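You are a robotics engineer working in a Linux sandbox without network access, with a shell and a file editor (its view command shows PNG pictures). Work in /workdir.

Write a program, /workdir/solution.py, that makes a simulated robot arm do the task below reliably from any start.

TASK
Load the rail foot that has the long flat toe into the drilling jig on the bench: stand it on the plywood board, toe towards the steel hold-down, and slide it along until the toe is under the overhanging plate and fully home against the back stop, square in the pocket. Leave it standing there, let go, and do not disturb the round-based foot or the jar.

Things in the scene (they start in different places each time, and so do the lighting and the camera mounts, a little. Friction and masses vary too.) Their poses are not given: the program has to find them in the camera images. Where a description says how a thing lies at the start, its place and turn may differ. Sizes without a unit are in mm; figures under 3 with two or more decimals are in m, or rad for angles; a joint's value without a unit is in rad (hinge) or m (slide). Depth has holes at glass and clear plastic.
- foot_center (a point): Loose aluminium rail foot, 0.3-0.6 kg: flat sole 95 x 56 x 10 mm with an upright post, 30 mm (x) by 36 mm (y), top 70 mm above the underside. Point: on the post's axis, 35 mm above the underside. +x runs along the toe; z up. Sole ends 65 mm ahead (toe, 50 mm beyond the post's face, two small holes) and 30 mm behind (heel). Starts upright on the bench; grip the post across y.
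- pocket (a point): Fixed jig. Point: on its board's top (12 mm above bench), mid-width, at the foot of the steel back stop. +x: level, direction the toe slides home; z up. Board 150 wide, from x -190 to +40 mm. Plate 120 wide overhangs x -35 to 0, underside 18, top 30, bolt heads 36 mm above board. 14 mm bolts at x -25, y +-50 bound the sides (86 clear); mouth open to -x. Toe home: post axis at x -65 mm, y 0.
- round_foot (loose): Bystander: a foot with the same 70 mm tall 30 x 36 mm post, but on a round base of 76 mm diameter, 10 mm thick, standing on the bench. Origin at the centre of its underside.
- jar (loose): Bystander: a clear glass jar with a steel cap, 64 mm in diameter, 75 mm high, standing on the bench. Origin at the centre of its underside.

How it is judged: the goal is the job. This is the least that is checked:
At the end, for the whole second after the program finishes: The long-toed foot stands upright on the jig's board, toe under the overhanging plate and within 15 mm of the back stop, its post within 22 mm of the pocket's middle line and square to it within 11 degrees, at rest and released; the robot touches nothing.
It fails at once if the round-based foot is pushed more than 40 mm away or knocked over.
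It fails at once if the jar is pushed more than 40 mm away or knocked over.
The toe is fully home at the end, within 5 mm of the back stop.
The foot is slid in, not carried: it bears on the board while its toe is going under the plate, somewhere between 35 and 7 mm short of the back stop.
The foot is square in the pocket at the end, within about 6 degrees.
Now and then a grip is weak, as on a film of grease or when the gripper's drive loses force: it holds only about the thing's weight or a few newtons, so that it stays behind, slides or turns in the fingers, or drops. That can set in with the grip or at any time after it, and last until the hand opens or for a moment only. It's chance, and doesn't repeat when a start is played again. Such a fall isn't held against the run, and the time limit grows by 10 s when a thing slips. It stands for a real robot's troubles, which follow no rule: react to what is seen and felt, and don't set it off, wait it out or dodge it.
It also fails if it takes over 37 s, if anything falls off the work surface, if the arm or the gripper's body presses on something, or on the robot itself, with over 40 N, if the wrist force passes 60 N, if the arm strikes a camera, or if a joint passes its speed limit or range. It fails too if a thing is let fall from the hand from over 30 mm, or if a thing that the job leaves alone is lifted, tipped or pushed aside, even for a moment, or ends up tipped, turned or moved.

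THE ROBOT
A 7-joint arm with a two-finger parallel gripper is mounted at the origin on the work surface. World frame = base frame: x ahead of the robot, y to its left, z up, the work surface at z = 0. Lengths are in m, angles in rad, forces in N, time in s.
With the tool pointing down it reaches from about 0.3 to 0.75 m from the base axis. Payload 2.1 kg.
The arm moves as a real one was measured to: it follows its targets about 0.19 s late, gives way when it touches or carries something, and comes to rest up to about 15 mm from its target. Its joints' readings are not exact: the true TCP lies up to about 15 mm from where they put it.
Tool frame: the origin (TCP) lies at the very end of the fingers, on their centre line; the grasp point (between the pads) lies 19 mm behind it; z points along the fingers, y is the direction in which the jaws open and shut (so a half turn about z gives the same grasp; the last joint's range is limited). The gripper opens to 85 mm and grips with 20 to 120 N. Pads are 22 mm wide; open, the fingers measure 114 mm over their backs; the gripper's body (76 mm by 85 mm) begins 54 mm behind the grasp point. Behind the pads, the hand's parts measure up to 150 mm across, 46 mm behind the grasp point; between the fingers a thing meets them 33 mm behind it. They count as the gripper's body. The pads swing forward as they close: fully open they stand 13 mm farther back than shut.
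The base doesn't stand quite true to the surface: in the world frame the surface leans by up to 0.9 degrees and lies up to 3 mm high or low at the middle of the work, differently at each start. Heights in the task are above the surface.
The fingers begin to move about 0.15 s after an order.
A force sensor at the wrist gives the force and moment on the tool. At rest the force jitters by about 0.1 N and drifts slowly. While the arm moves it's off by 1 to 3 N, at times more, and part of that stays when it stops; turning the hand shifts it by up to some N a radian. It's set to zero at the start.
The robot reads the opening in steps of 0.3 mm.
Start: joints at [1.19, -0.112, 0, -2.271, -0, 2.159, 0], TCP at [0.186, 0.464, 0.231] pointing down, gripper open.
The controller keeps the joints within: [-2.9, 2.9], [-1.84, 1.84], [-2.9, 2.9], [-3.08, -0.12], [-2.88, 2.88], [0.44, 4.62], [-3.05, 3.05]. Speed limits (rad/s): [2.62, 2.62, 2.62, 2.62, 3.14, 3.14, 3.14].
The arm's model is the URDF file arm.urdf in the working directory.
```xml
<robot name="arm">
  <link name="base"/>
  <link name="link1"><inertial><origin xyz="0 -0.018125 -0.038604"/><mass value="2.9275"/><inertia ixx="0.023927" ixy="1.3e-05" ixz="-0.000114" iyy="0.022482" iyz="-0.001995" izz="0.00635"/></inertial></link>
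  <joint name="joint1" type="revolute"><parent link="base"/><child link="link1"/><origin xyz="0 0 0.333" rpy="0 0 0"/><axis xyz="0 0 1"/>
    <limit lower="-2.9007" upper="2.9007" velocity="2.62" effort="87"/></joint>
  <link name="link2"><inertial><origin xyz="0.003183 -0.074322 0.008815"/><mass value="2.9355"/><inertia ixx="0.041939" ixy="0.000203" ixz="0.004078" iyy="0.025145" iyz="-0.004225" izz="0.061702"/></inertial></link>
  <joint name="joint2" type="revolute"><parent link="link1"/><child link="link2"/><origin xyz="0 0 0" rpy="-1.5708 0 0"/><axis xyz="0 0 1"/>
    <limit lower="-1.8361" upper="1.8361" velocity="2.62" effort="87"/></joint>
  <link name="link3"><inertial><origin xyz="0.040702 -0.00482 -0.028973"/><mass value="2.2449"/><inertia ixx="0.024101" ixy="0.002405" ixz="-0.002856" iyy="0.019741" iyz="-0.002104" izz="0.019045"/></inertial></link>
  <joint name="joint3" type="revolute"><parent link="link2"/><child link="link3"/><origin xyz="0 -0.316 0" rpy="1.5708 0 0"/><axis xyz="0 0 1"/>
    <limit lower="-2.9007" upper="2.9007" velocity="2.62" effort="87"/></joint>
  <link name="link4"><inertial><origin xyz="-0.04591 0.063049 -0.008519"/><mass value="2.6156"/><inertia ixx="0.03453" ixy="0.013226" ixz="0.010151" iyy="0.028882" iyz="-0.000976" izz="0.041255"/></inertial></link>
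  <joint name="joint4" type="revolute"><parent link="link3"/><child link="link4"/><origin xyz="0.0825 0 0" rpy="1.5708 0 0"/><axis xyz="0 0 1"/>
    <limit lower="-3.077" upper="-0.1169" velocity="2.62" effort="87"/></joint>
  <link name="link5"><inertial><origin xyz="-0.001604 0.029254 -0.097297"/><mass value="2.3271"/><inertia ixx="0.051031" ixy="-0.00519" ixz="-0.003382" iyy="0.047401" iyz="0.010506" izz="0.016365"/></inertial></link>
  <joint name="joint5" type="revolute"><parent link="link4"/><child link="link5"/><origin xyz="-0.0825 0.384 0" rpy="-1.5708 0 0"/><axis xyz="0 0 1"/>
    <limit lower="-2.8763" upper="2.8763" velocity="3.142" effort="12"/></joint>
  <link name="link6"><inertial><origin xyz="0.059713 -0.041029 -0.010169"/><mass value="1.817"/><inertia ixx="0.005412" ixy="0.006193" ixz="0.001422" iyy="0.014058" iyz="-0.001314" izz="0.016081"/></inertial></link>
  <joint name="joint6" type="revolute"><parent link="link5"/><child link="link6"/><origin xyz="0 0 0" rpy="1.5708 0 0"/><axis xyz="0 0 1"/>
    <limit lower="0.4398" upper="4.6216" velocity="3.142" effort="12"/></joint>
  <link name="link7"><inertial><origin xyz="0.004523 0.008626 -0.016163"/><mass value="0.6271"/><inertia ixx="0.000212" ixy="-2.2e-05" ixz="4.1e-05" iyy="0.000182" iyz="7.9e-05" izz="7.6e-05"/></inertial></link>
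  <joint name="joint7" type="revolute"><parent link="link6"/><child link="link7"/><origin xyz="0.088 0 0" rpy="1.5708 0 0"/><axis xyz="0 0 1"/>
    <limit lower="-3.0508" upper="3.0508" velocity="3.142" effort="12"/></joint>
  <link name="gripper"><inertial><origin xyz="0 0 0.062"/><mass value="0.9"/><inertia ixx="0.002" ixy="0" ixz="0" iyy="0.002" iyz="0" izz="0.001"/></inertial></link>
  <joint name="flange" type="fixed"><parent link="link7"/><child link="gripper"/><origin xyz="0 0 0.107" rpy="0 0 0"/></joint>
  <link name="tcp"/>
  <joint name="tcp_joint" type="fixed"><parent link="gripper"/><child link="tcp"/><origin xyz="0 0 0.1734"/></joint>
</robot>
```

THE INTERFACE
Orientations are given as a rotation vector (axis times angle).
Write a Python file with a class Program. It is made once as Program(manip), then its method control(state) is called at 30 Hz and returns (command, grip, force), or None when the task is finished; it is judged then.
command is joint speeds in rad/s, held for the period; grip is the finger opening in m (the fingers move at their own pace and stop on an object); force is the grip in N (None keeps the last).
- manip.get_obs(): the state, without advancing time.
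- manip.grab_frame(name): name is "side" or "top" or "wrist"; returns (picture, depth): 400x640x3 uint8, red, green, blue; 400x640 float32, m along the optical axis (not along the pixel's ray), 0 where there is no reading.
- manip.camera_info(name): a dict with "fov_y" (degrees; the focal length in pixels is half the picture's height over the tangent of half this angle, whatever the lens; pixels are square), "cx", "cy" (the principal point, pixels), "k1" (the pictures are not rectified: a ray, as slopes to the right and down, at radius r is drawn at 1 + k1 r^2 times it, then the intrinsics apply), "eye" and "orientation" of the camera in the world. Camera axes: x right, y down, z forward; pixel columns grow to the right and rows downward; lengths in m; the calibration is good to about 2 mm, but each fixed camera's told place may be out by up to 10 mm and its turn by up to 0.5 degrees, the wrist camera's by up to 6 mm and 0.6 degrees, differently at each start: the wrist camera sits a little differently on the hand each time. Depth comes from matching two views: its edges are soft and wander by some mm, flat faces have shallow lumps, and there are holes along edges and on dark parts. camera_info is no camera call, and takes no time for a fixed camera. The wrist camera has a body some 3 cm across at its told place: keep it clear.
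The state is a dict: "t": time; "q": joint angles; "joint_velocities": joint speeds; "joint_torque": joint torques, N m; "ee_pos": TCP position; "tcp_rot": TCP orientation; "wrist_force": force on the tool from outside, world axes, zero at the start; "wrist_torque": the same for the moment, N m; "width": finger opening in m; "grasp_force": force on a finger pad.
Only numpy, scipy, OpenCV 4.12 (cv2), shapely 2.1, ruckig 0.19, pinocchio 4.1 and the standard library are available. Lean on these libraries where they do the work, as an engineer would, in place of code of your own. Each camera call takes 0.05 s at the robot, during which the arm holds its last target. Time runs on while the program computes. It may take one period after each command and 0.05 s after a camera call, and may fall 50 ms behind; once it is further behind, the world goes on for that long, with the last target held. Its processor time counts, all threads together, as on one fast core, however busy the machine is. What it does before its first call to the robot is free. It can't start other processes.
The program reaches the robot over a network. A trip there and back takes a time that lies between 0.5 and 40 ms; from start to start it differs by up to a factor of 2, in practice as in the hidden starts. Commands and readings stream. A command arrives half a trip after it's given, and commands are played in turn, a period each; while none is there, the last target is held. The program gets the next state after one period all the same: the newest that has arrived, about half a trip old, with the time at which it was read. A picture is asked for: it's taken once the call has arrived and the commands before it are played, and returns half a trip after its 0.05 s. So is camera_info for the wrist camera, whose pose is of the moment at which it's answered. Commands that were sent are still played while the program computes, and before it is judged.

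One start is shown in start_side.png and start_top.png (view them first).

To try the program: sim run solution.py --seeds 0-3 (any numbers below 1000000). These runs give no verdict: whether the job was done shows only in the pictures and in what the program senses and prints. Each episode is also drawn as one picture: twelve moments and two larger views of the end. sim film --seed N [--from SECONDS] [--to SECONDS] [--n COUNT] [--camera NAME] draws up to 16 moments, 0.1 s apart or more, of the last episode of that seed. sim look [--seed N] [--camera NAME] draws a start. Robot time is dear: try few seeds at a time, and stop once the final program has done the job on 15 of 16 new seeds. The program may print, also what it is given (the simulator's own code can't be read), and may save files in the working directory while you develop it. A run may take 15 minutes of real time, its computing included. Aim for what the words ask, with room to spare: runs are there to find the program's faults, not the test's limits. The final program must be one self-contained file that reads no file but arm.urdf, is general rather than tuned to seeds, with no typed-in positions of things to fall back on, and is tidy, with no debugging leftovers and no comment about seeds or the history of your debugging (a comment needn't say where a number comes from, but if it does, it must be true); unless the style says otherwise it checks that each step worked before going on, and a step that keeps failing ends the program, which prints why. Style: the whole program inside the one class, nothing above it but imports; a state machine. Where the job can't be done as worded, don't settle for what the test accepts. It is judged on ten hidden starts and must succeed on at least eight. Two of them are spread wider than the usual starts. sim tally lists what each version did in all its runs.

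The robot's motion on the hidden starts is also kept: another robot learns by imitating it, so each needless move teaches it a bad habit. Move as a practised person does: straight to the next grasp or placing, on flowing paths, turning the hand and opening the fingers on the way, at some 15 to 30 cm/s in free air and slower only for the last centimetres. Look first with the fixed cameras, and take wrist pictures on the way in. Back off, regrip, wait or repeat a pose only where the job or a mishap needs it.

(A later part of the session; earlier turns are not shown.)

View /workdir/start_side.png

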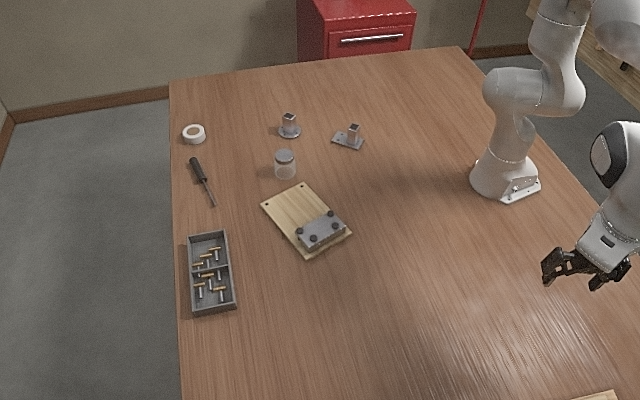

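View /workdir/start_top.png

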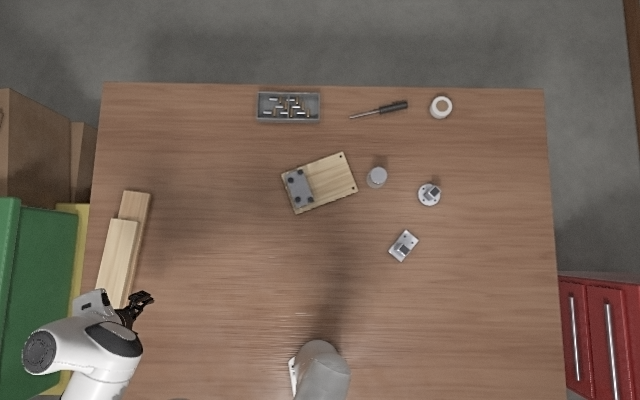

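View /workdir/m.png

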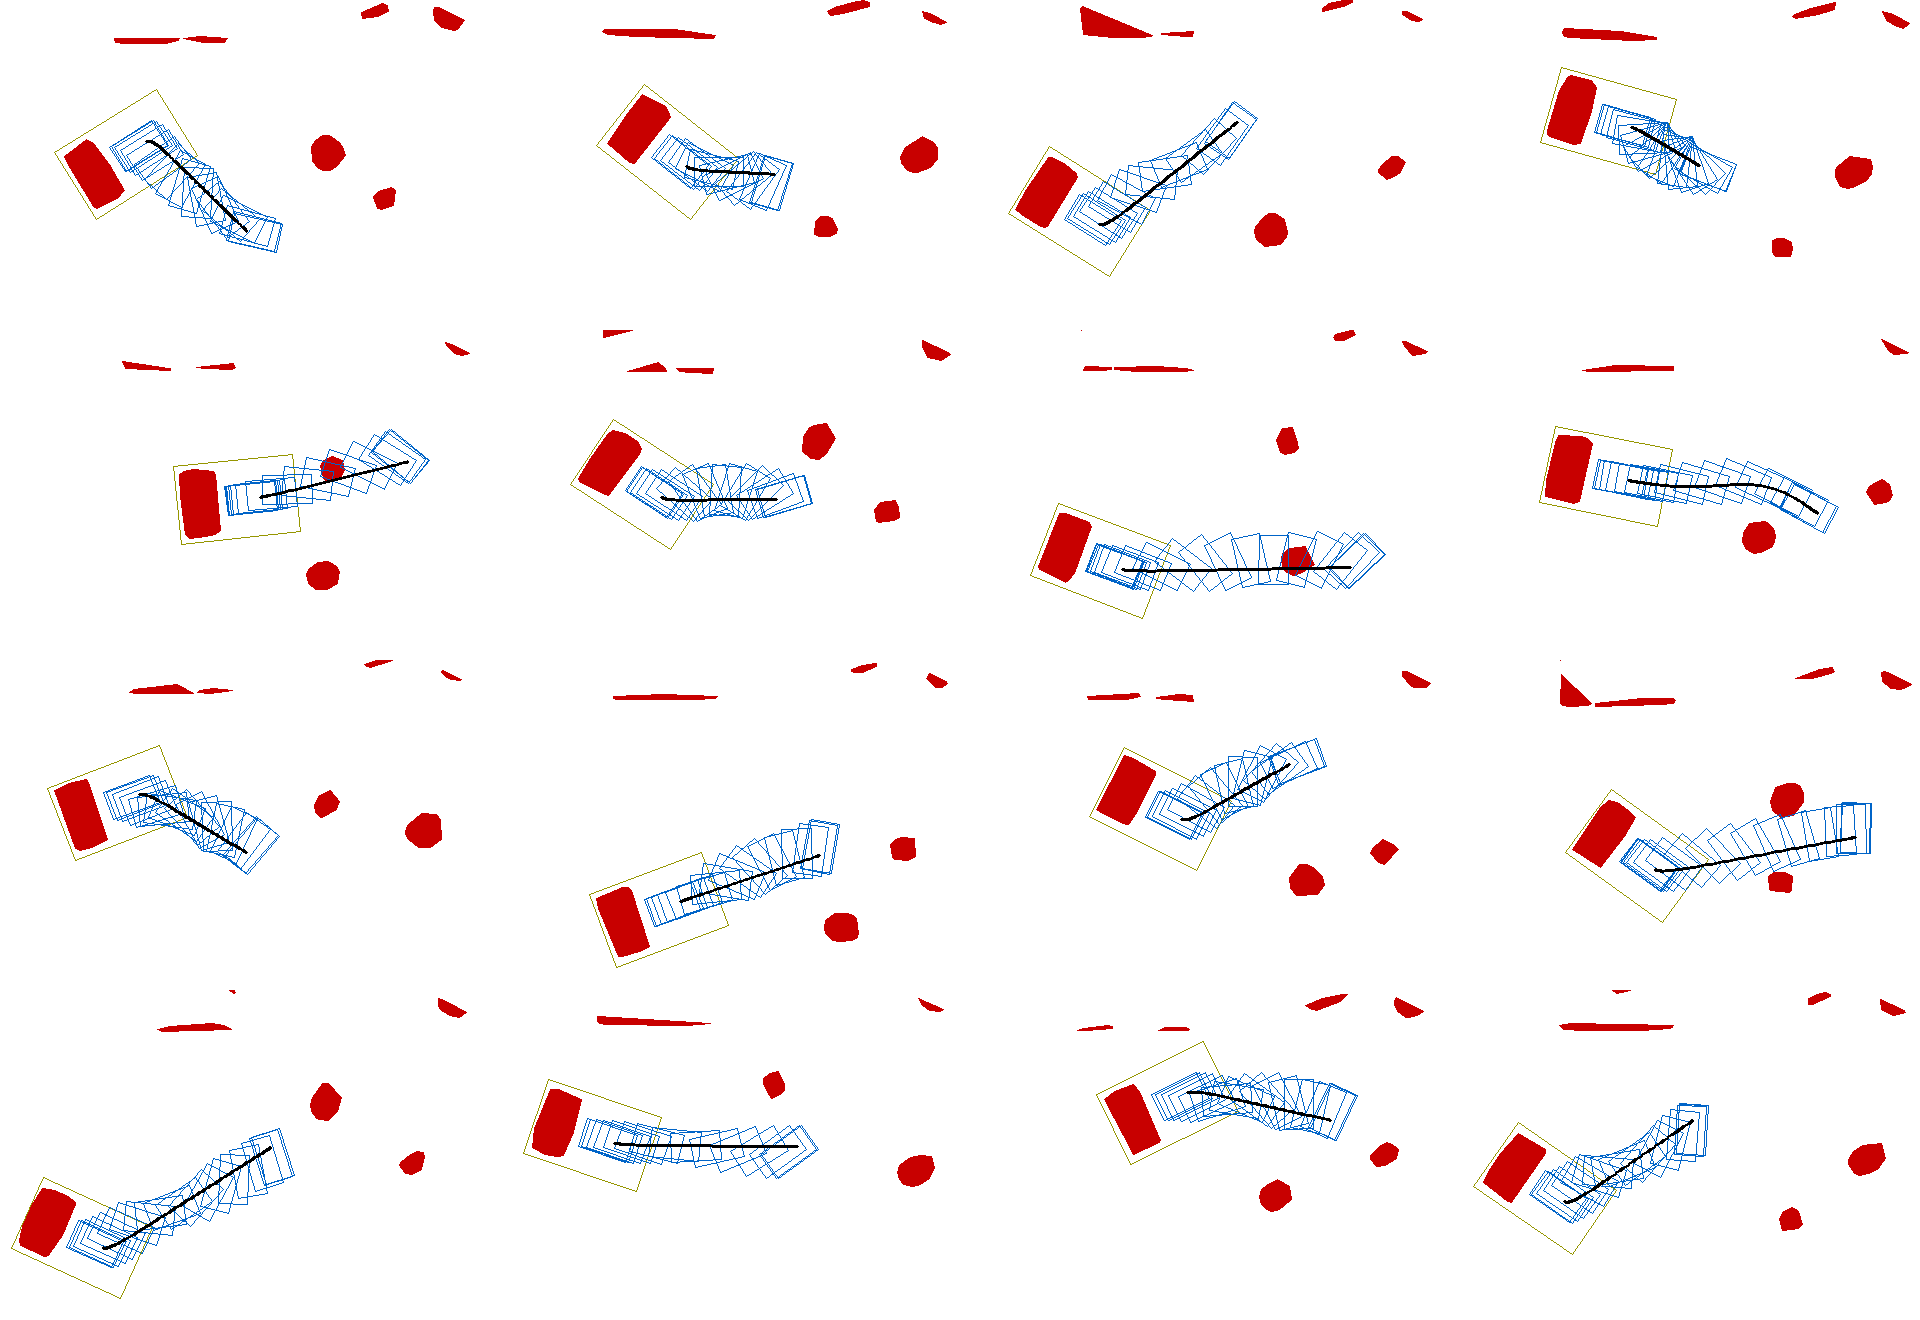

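```bash
cd /workdir; python - <<'E'
s=open('solution.py').read()
s=s.replace("""        for height in (self.CARRY_HEIGHT, self.HOP_HEIGHT):
""","""        for height, risk in ((self.CARRY_HEIGHT, 0.0), (self.HOP_HEIGHT, 0.2)):
""").replace("length + 0.03 * rank, points","length + risk + 0.03 * rank, points")
s=s.replace("""        goal = self.foot * self.grasp
        self.grasp = self.ideal""","""        self.grasp = self.ideal""")
open('solution.py','w').write(s)
E
cat > harness.txt <<'E'

import pickle, time
Base = Program
FAULT = None
class Program(Base):
    def __init__(s, m):
        super().__init__(m); s.log=[]; s.pics=[]; s.t_state=0; s.fault_done=False; s.fault_t=None; s.q=False
    def f(s,T): return '(%.1f %.1f %.1f | r%.1f p%.1f y%.1f)'%(*T.translation*1000,*np.degrees(pin.rpy.matrixToRpy(T.rotation)))
    def say(s,*a): print('%.2f'%s.obs['t'],*a)
    def enter(s,n):
        s.say('->',n); s.t_state=s.obs['t']; super().enter(n)
    def survey(s,c):
        r=super().survey(c); s.id='%d_%d'%(s.jig.translation[0]*1000,s.jig.translation[1]*1000); s.say('id',s.id,s.f(s.foot),s.f(s.jig)); return r
    def wrist_view(s,as_grid=False):
        r=super().wrist_view(as_grid); s.pics.append((s.obs['t'],s.state,r[0].homogeneous,r[1].astype('f4'),s.foot.homogeneous,s.jig.homogeneous,s.grasp.homogeneous)); return r
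    def sight_foot(s,p):
        t=time.process_time(); r=super().sight_foot(p); s.say('  foot',r,s.f(s.foot),'in jig',s.f(s.jig.actInv(s.foot)),'hand',s.f(s.foot.actInv(s.hand)),'%.0fms'%((time.process_time()-t)*1000)); return r
    def sight_jig(s,p,closely):
        super().sight_jig(p,closely)
        if closely: s.say('  jig',s.f(s.jig))
    def sight_grasp(s,h,p):
        r=super().sight_grasp(h,p); s.say('  grasp',r is not None and s.f(r*pin.SE3(s.ideal_grasp(np.sign(r.rotation[0,0])).rotation.T,np.zeros(3))),'in jig',r is not None and s.f(s.jig.actInv(h*r.inverse()))); return r
    def plan_carry(s):
        r=super().plan_carry(); s.say('  plan hop',r[1],'side',round(s.grasp.rotation[0,0]),'turn %.2f'%r[0][-1,3],'crowd %.3f'%s.crowding(r[0][:,:3],r[0][:,3])); return r
    def control(s,st):
        r=super().control(st)
        s.log.append(dict(st,state=s.state,ref=s.ref.translation.copy(),err=s.between(s.expected,s.hand),bias=s.bias.copy(),cmd=np.zeros(7) if r is None else r[0],inj=s.jig.actInv(s.hand.translation)))
        if r is None:
            pickle.dump((s.log,s.pics),open('/workdir/data/r%s.pkl'%s.id,'wb')); return None
        if FAULT:
            state,when,dur,w=FAULT
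            if s.fault_t is None and s.state==state and st['t']-s.t_state>when: s.fault_t=st['t']; s.say('INJECT')
            if s.fault_t is not None and st['t']-s.fault_t<dur and r[1]==0: r=(r[0],w,r[2])
        return r
E
cat > dev.sh <<'E'
#!/bin/bash
cat solution.py harness.txt > dev.py; [ -n "$2" ] && echo "FAULT=$2" >> dev.py; sim run dev.py --seeds $1
E
chmod +x dev.sh
cat > an.py <<'E'
import pickle,sys,numpy as np
from plot import plot
log,pics=pickle.load(open('data/r%s.pkl'%sys.argv[1],'rb'))
if len(sys.argv)>2: log=[l for l in log if float(sys.argv[2])<l['t']<float(sys.argv[3])]
G=lambda k:np.array([l[k] for l in log])
t=G('t'); ph=G('state'); marks=[(t[i],ph[i]) for i in range(1,len(t)) if ph[i]!=ph[i-1]]
v=np.gradient(G('ee_pos'),t+np.arange(len(t))*1e-6,axis=0)
plot(t,[('z in jig',G('inj')[:,2].clip(0,.13)*1000),('err mm',1000*G('err')[:,:3]),('rot err deg',57.3*G('err')[:,3:]),('bias',G('bias')[:,:3]*1000),('v',np.c_[v,np.linalg.norm(v,axis=1)]),('cmd',G('cmd')),('F',G('wrist_force').clip(-20,20)),('w',np.c_[G('width')*1000,G('grasp_force')])],'m.png',marks,H=170)
E
./dev.sh 1-3
```

```text
seed 1: ran (24.19 s, 0.07 s of it while the program computed)
  peaks (forces smoothed over 0.04 s; joint_speed as a share of its limit): {'wrist_N': 14.29, 'joint_speed': 0.51}
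  printed:
    0.00 -> look
    0.00 id 547_282 (440.8 -12.9 -0.8 | r-0.9 p0.3 y-101.6) (547.8 282.3 -2.8 | r0.5 p-0.8 y121.3)
    0.00 -> reach
    2.08   foot True (457.4 -27.3 8.4 | r0.4 p-0.2 y-103.0) in jig (-196.5 244.9 0.3 | r-0.0 p-0.0 y135.7) hand (-104.7 -100.3 195.7 | r-179.3 p-1.3 y-179.2) 17ms
    2.60   foot True (453.1 -30.4 7.3 | r0.3 p-0.5 y-102.9) in jig (-196.9 250.2 0.3 | r-0.0 p-0.0 y135.7) hand (-21.9 -11.5 162.0 | r179.9 p-0.4 y-179.8) 15ms
    3.78 -> grip
    4.22   grasp (1.5 0.0 35.0 | r0.0 p-0.4 y0.0) in jig (-196.8 247.9 0.4 | r0.2 p0.4 y135.8)
    4.22 -> carry
    4.22   plan hop False side -1 turn -2.37 crowd 0.000
    4.81   grasp (1.4 0.0 35.0 | r0.0 p-0.5 y0.0) in jig (-197.2 243.7 14.5 | r0.6 p0.3 y136.2)
    5.33   grasp (1.3 0.0 35.0 | r0.0 p-0.4 y0.0) in jig (-177.6 197.1 28.0 | r0.2 p0.3 y111.2)
    5.84   jig (557.9 265.2 4.2 | r0.2 p0.7 y123.1)
    5.84   grasp (1.3 0.0 35.0 | r0.0 p-0.5 y0.0) in jig (-165.9 146.2 37.3 | r0.2 p0.6 y72.9)
    6.36   jig (559.0 263.7 4.2 | r0.2 p0.8 y123.1)
    6.36   grasp (1.3 -0.0 35.0 | r0.0 p-0.5 y0.0) in jig (-159.6 101.4 29.7 | r0.3 p0.3 y36.3)
    6.88   jig (559.4 262.9 4.5 | r0.3 p0.8 y123.2)
    6.88   grasp (1.3 0.0 35.0 | r-0.0 p-0.5 y0.0) in jig (-147.2 55.1 31.5 | r0.1 p0.2 y3.4)
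    7.40   jig (558.1 261.3 5.3 | r0.3 p0.7 y124.2)
    7.40   grasp (1.4 0.0 35.1 | r-0.0 p-0.4 y0.0) in jig (-127.3 10.5 23.3 | r0.2 p0.1 y-0.6)
    7.62 -> set_down
    7.82 -> slide
    8.32   grasp (1.4 -0.0 35.1 | r0.0 p-0.5 y0.0) in jig (-107.3 -5.6 12.3 | r-0.2 p0.3 y-0.1)
    8.83   grasp (1.4 0.0 35.0 | r0.0 p-0.4 y0.0) in jig (-76.9 -0.4 12.9 | r-0.1 p0.1 y-0.0)
    9.36   grasp (1.4 0.0 35.0 | r0.0 p0.1 y0.0) in jig (-64.4 0.1 13.1 | r-0.1 p-0.3 y-0.3)
    9.88   grasp (1.4 0.0 35.0 | r0.0 p-0.3 y0.0) in jig (-64.2 0.1 13.3 | r-0.1 p0.2 y-0.3)
    9.96   grasp (1.5 0.0 34.9 | r0.0 p-0.2 y0.0) in jig (-64.1 0.1 13.4 | r-0.1 p0.2 y-0.3)
    9.96 -> release
    10.38 -> check
    11.18   jig (561.8 261.1 5.4 | r0.3 p0.7 y123.4)
    11.18   foot False (594.0 208.4 19.4 | r0.2 p0.9 y123.9) in jig (-61.9 2.2 13.3 | r-0.1 p0.1 y0.5) hand (1.3 -0.4 135.9 | r-179.4 p0.1 y180.0) 12ms
    11.2 s, check: the foot is not to be seen in the jig
    11.18 -> search
    11.63 -> reach
    11.63   foot False (595.2 205.5 18.0 | r0.3 p0.7 y124.0) in jig (-65.0 2.8 11.1 | r0.0 p-0.0 y0.6) hand (3.1 -2.1 136.0 | r-179.4 p-0.0 y179.8) 14ms
    11.93   foot False (595.2 205.5 18.0 | r0.3 p0.7 y124.0) in jig (-65.0 2.8 11.3 | r0.0 p-0.0 y0.6) hand (-3.8 -3.0 154.7 | r-179.1 p-0.1 y179.8) 12ms
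    11.9 s, reach: the foot is not where it was expected
    11.93 -> search
    12.28 -> reach
    12.28   foot False (595.5 205.7 18.5 | r0.2 p0.8 y122.4) in jig (-65.0 2.4 11.6 | r0.0 p0.0 y-1.0) hand (-0.3 4.9 133.6 | r179.1 p0.4 y-178.5) 12ms
    12.59   foot False (595.5 205.7 18.5 | r0.2 p0.8 y122.4) in jig (-65.0 2.4 11.8 | r-0.0 p-0.0 y-1.0) hand (-3.2 -6.3 153.4 | r-178.8 p-0.0 y-178.6) 12ms
    12.6 s, reach: the foot is not where it was expected
    12.59 -> search
    12.94 -> reach
    12.94   foot False (595.7 205.8 18.3 | r0.2 p0.8 y122.6) in jig (-65.0 2.2 11.5 | r0.0 p0.0 y-0.8) hand (-0.5 4.9 135.0 | r179.3 p0.5 y-178.8) 16ms
    13.25   foot True (592.0 208.7 19.1 | r1.6 p-4.8 y123.6) in jig (-60.6 3.7 12.4 | r1.4 p-5.6 y0.2) hand (6.3 -2.5 151.3 | r-177.6 p-5.5 y179.9) 18ms
    14.47 -> grip
    14.90   grasp (-0.9 -0.0 32.0 | r0.0 p-5.6 y-0.0) in jig (-64.0 1.0 13.5 | r1.1 p0.2 y0.3)
    14.90 -> slide
    15.42   grasp (-0.8 -0.0 31.9 | r0.0 p-5.6 y-0.0) in jig (-63.2 0.0 12.4 | r0.4 p0.1 y0.0)
    15.93   grasp (-0.8 -0.0 31.9 | r0.0 p-5.5 y-0.0) in jig (-62.7 0.0 12.6 | r0.1 p0.1 y0.1)
    16.23   grasp (-0.8 -0.0 32.0 | r0.0 p-5.6 y-0.0) in jig (-62.6 -0.0 12.6 | r0.1 p0.2 y0.1)
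    16.23 -> release
    16.64 -> check
    17.44   jig (561.9 259.7 5.3 | r0.2 p0.8 y123.6)
    17.44   foot False (596.2 209.0 19.3 | r0.3 p1.0 y123.5) in jig (-61.4 -0.5 13.1 | r0.1 p0.3 y-0.1) hand (-1.9 -0.7 133.5 | r-179.3 p5.5 y-179.9) 12ms
    17.4 s, check: the foot is not to be seen in the jig
    17.44 -> search
    17.89 -> reach
    17.89   foot True (593.8 213.7 19.6 | r1.8 p-8.8 y123.1) in jig (-56.1 -1.0 13.2 | r1.5 p-9.6 y-0.4) hand (10.6 5.0 131.4 | r-178.7 p-7.1 y-179.8) 20ms
    18.20   foot False (593.8 213.7 19.6 | r1.8 p-8.8 y123.1) in jig (-56.1 -1.0 13.1 | r1.5 p-9.6 y-0.4) hand (22.5 -0.3 154.1 | r-177.4 p-8.2 y-179.9) 16ms
    19.48 -> grip
    19.92   grasp (0.4 -0.0 33.4 | r0.0 p-9.4 y-0.0) in jig (-63.0 -2.3 13.4 | r1.3 p-0.1 y-0.2)
    19.92 -> slide
    20.43   grasp (0.4 -0.0 33.4 | r0.0 p-9.6 y-0.0) in jig (-62.5 -2.9 12.4 | r0.2 p0.2 y-0.1)
    20.95   grasp (0.5 -0.0 33.4 | r0.0 p-9.5 y-0.0) in jig (-62.1 -2.7 12.8 | r-0.1 p0.3 y-0.1)
    21.18   grasp (0.5 -0.0 33.4 | r0.0 p-9.5 y-0.0) in jig (-61.9 -2.6 12.7 | r-0.1 p0.3 y-0.1)
    21.18 -> release
    21.59 -> check
    22.39   jig (562.8 260.4 5.1 | r0.2 p0.8 y123.2)
    22.39   foot False (598.3 209.8 19.4 | r0.1 p1.0 y123.4) in jig (-62.0 -1.9 13.5 | r-0.1 p0.2 y0.2) hand (-0.9 -0.4 134.3 | r-179.4 p9.4 y-179.9) 12ms
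    22.4 s, check: the foot is not to be seen in the jig
    22.39 -> search
    22.84 -> reach
    Giving up: 'reach' was tried 5 times; last, the foot is not to be seen in the jig.
seed 2: ran (12.52 s, 0.07 s of it while the program computed)
  peaks (forces smoothed over 0.04 s; joint_speed as a share of its limit): {'wrist_N': 17.95, 'joint_speed': 0.59}
  printed:
    0.00 -> look
    0.00 id 515_295 (650.1 -69.8 8.9 | r-0.8 p-0.0 y150.1) (515.5 295.8 12.4 | r0.0 p-0.8 y58.6)
    0.00 -> reach
    2.64   foot True (648.4 -80.0 7.1 | r-0.1 p0.9 y148.0) in jig (-242.1 -305.2 0.0 | r-0.0 p-0.0 y89.4) hand (127.4 -50.6 201.1 | r179.0 p-0.2 y1.0) 15ms
    3.12   foot True (645.7 -80.8 5.9 | r0.0 p1.0 y148.5) in jig (-244.2 -303.4 0.1 | r-0.0 p-0.0 y89.9) hand (28.1 -16.5 165.6 | r179.5 p-1.1 y-0.1) 12ms
    4.34 -> grip
    4.78   grasp (-1.4 -0.0 35.0 | r0.0 p0.1 y0.0) in jig (-243.2 -302.7 0.5 | r-0.1 p0.1 y90.0)
    4.78 -> carry
    4.78   plan hop False side 1 turn -1.57 crowd 0.000
    5.37   grasp (-1.4 0.0 35.0 | r0.0 p0.2 y-0.0) in jig (-241.1 -305.8 13.0 | r-0.5 p0.9 y90.0)
    5.88   grasp (-1.5 0.0 35.0 | r0.0 p0.3 y-0.0) in jig (-209.8 -217.1 21.4 | r-0.3 p-0.1 y70.9)
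    6.40   jig (500.3 292.0 5.2 | r-0.6 p-0.4 y63.8)
    6.40   grasp (-1.4 -0.0 35.0 | r0.0 p0.2 y0.0) in jig (-198.8 -142.9 36.4 | r-0.5 p0.6 y29.2)
    6.92   jig (507.4 294.7 6.6 | r-0.5 p-0.7 y58.6)
    6.92   grasp (-1.3 0.0 34.9 | r-0.0 p0.1 y0.0) in jig (-168.9 -83.6 36.5 | r-0.6 p0.6 y7.0)
    7.43   jig (510.2 295.9 7.6 | r-0.4 p-0.9 y59.4)
    7.43   grasp (-1.3 -0.0 34.9 | r0.0 p0.4 y0.0) in jig (-144.7 -17.2 28.9 | r-0.3 p0.1 y0.5)
    7.79 -> set_down
    7.89 -> slide
    8.43   grasp (-1.1 -0.0 34.9 | r0.0 p-0.1 y0.0) in jig (-100.4 -3.6 12.8 | r-0.5 p-0.3 y0.2)
    8.94   grasp (-1.2 -0.0 34.9 | r0.0 p0.1 y0.0) in jig (-76.3 -1.7 12.6 | r-0.1 p-0.1 y-0.1)
    9.46   grasp (-1.2 0.0 34.9 | r-0.0 p0.1 y0.0) in jig (-65.0 -1.1 13.1 | r0.1 p0.2 y-0.0)
    9.94   grasp (-1.1 -0.0 34.9 | r0.0 p-0.1 y0.0) in jig (-64.7 -1.0 13.8 | r0.3 p0.8 y-0.0)
    9.94 -> release
    10.37 -> check
    11.17   jig (513.6 293.6 7.6 | r-0.5 p-0.9 y58.9)
    11.17   foot True (476.6 237.5 19.3 | r-0.5 p-0.9 y60.0) in jig (-66.9 2.6 12.8 | r0.0 p-0.0 y1.1) hand (5.5 -1.8 137.1 | r179.9 p-0.0 y-0.7) 12ms
    11.17 -> done
    Done: the foot is home.
seed 3: ran (17.66 s, 0.12 s of it while the program computed)
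  peaks (forces smoothed over 0.04 s; joint_speed as a share of its limit): {'wrist_N': 19.17, 'joint_speed': 0.44}
  printed:
    0.00 -> look
    0.00 id 549_80 (630.6 -323.2 4.0 | r-0.6 p-0.5 y48.6) (549.9 80.5 2.5 | r-0.8 p0.1 y95.3)
    0.00 -> reach
    3.32   foot True (636.1 -321.4 11.3 | r-1.8 p-0.5 y47.3) in jig (-409.4 -42.8 -0.1 | r0.0 p0.0 y-48.0) hand (39.9 132.0 187.6 | r-178.9 p0.2 y1.4) 16ms
    3.83   foot True (633.3 -323.0 9.6 | r-1.8 p-0.3 y46.9) in jig (-410.7 -39.9 -0.1 | r0.0 p0.0 y-48.4) hand (14.9 24.0 160.0 | r-179.7 p-0.2 y0.8) 14ms
    5.22 -> grip
    5.65   grasp (-1.2 0.0 33.0 | r0.0 p-0.2 y0.0) in jig (-410.4 -42.1 -0.2 | r-0.2 p0.0 y-48.3)
    5.65 -> carry
    5.65   plan hop False side 1 turn 0.84 crowd 0.003
    6.21   grasp (-0.7 -0.0 48.2 | r-0.0 p0.3 y0.0) in jig (-413.8 -46.1 0.7 | r-1.2 p0.3 y-48.3)
    6.2 s, carry: the foot moved in the fingers
    6.21 -> put_down
    6.6 s, put_down: the foot fell out of the fingers
    6.56 -> search
    7.83 -> reach
    7.83   foot True (637.0 -325.4 9.3 | r-1.8 p-0.3 y46.4) in jig (-413.5 -43.3 -0.1 | r0.0 p0.0 y-49.0) hand (-0.1 -1.7 147.6 | r-178.1 p0.4 y0.5) 14ms
    8.17   foot True (637.6 -325.9 9.3 | r-1.8 p-0.3 y45.6) in jig (-414.0 -43.9 -0.1 | r0.0 p0.0 y-49.8) hand (2.2 -7.2 143.6 | r-178.3 p0.3 y1.4) 12ms
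    9.36 -> grip
    9.79   grasp (-0.3 -0.0 34.9 | r0.0 p-0.2 y0.0) in jig (-416.5 -49.8 0.3 | r-0.5 p-0.1 y-49.8)
    9.79 -> carry
    9.79   plan hop False side 1 turn 0.87 crowd 0.001
    10.38   grasp (-0.2 -0.0 35.0 | r0.0 p-0.3 y0.0) in jig (-413.1 -43.2 14.1 | r-0.6 p1.3 y-49.7)
    10.89   grasp (-0.3 -0.0 35.0 | r0.0 p-0.2 y0.0) in jig (-361.4 40.8 20.1 | r0.3 p1.7 y-38.8)
    11.25   grasp (-0.4 -0.0 34.9 | r-0.0 p-0.3 y0.0) in jig (-309.1 76.8 42.8 | r-0.4 p1.6 y-25.2)
    11.77   jig (552.2 82.5 6.4 | r-1.8 p0.6 y96.5)
    11.77   grasp (-0.3 -0.0 34.9 | r0.0 p-0.3 y-0.0) in jig (-209.5 60.6 34.6 | r-0.1 p0.8 y-5.2)
    12.29   jig (552.7 81.3 6.5 | r-1.8 p0.5 y96.0)
    12.29   grasp (-0.3 -0.0 34.9 | r0.0 p-0.2 y-0.0) in jig (-154.8 23.3 23.9 | r0.3 p0.1 y-0.1)
    12.81 -> set_down
    13.07 -> slide
    13.61   grasp (-0.4 -0.0 34.9 | r0.0 p-0.1 y-0.0) in jig (-96.9 -5.2 11.9 | r-0.2 p-0.2 y-0.0)
    14.12   grasp (-0.3 0.0 34.9 | r0.0 p-0.3 y0.0) in jig (-75.9 -2.5 12.2 | r-0.1 p-0.1 y-0.3)
    14.65   grasp (-0.3 -0.0 34.9 | r0.0 p-0.1 y0.0) in jig (-65.0 1.2 12.5 | r0.0 p-0.1 y-0.3)
    15.03   grasp (-0.2 0.0 34.9 | r0.0 p-0.5 y0.0) in jig (-64.9 0.8 13.1 | r-0.0 p0.6 y-0.1)
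    15.03 -> release
    15.46 -> check
    16.26   jig (553.9 80.7 7.1 | r-1.8 p0.4 y96.0)
    16.26   foot True (557.8 14.1 19.9 | r-1.9 p0.4 y97.1) in jig (-66.7 2.7 12.4 | r-0.0 p-0.0 y1.1) hand (3.2 -6.2 136.7 | r179.2 p0.2 y-1.3) 16ms
    16.26 -> done
    Done: the foot is home.
seed 1 drawn, picture: /workdir/pics/film_21_1.png
seed 2 drawn, picture: /workdir/pics/film_21_2.png
seed 3 drawn, picture: /workdir/pics/film_21_3.png
3 run
```

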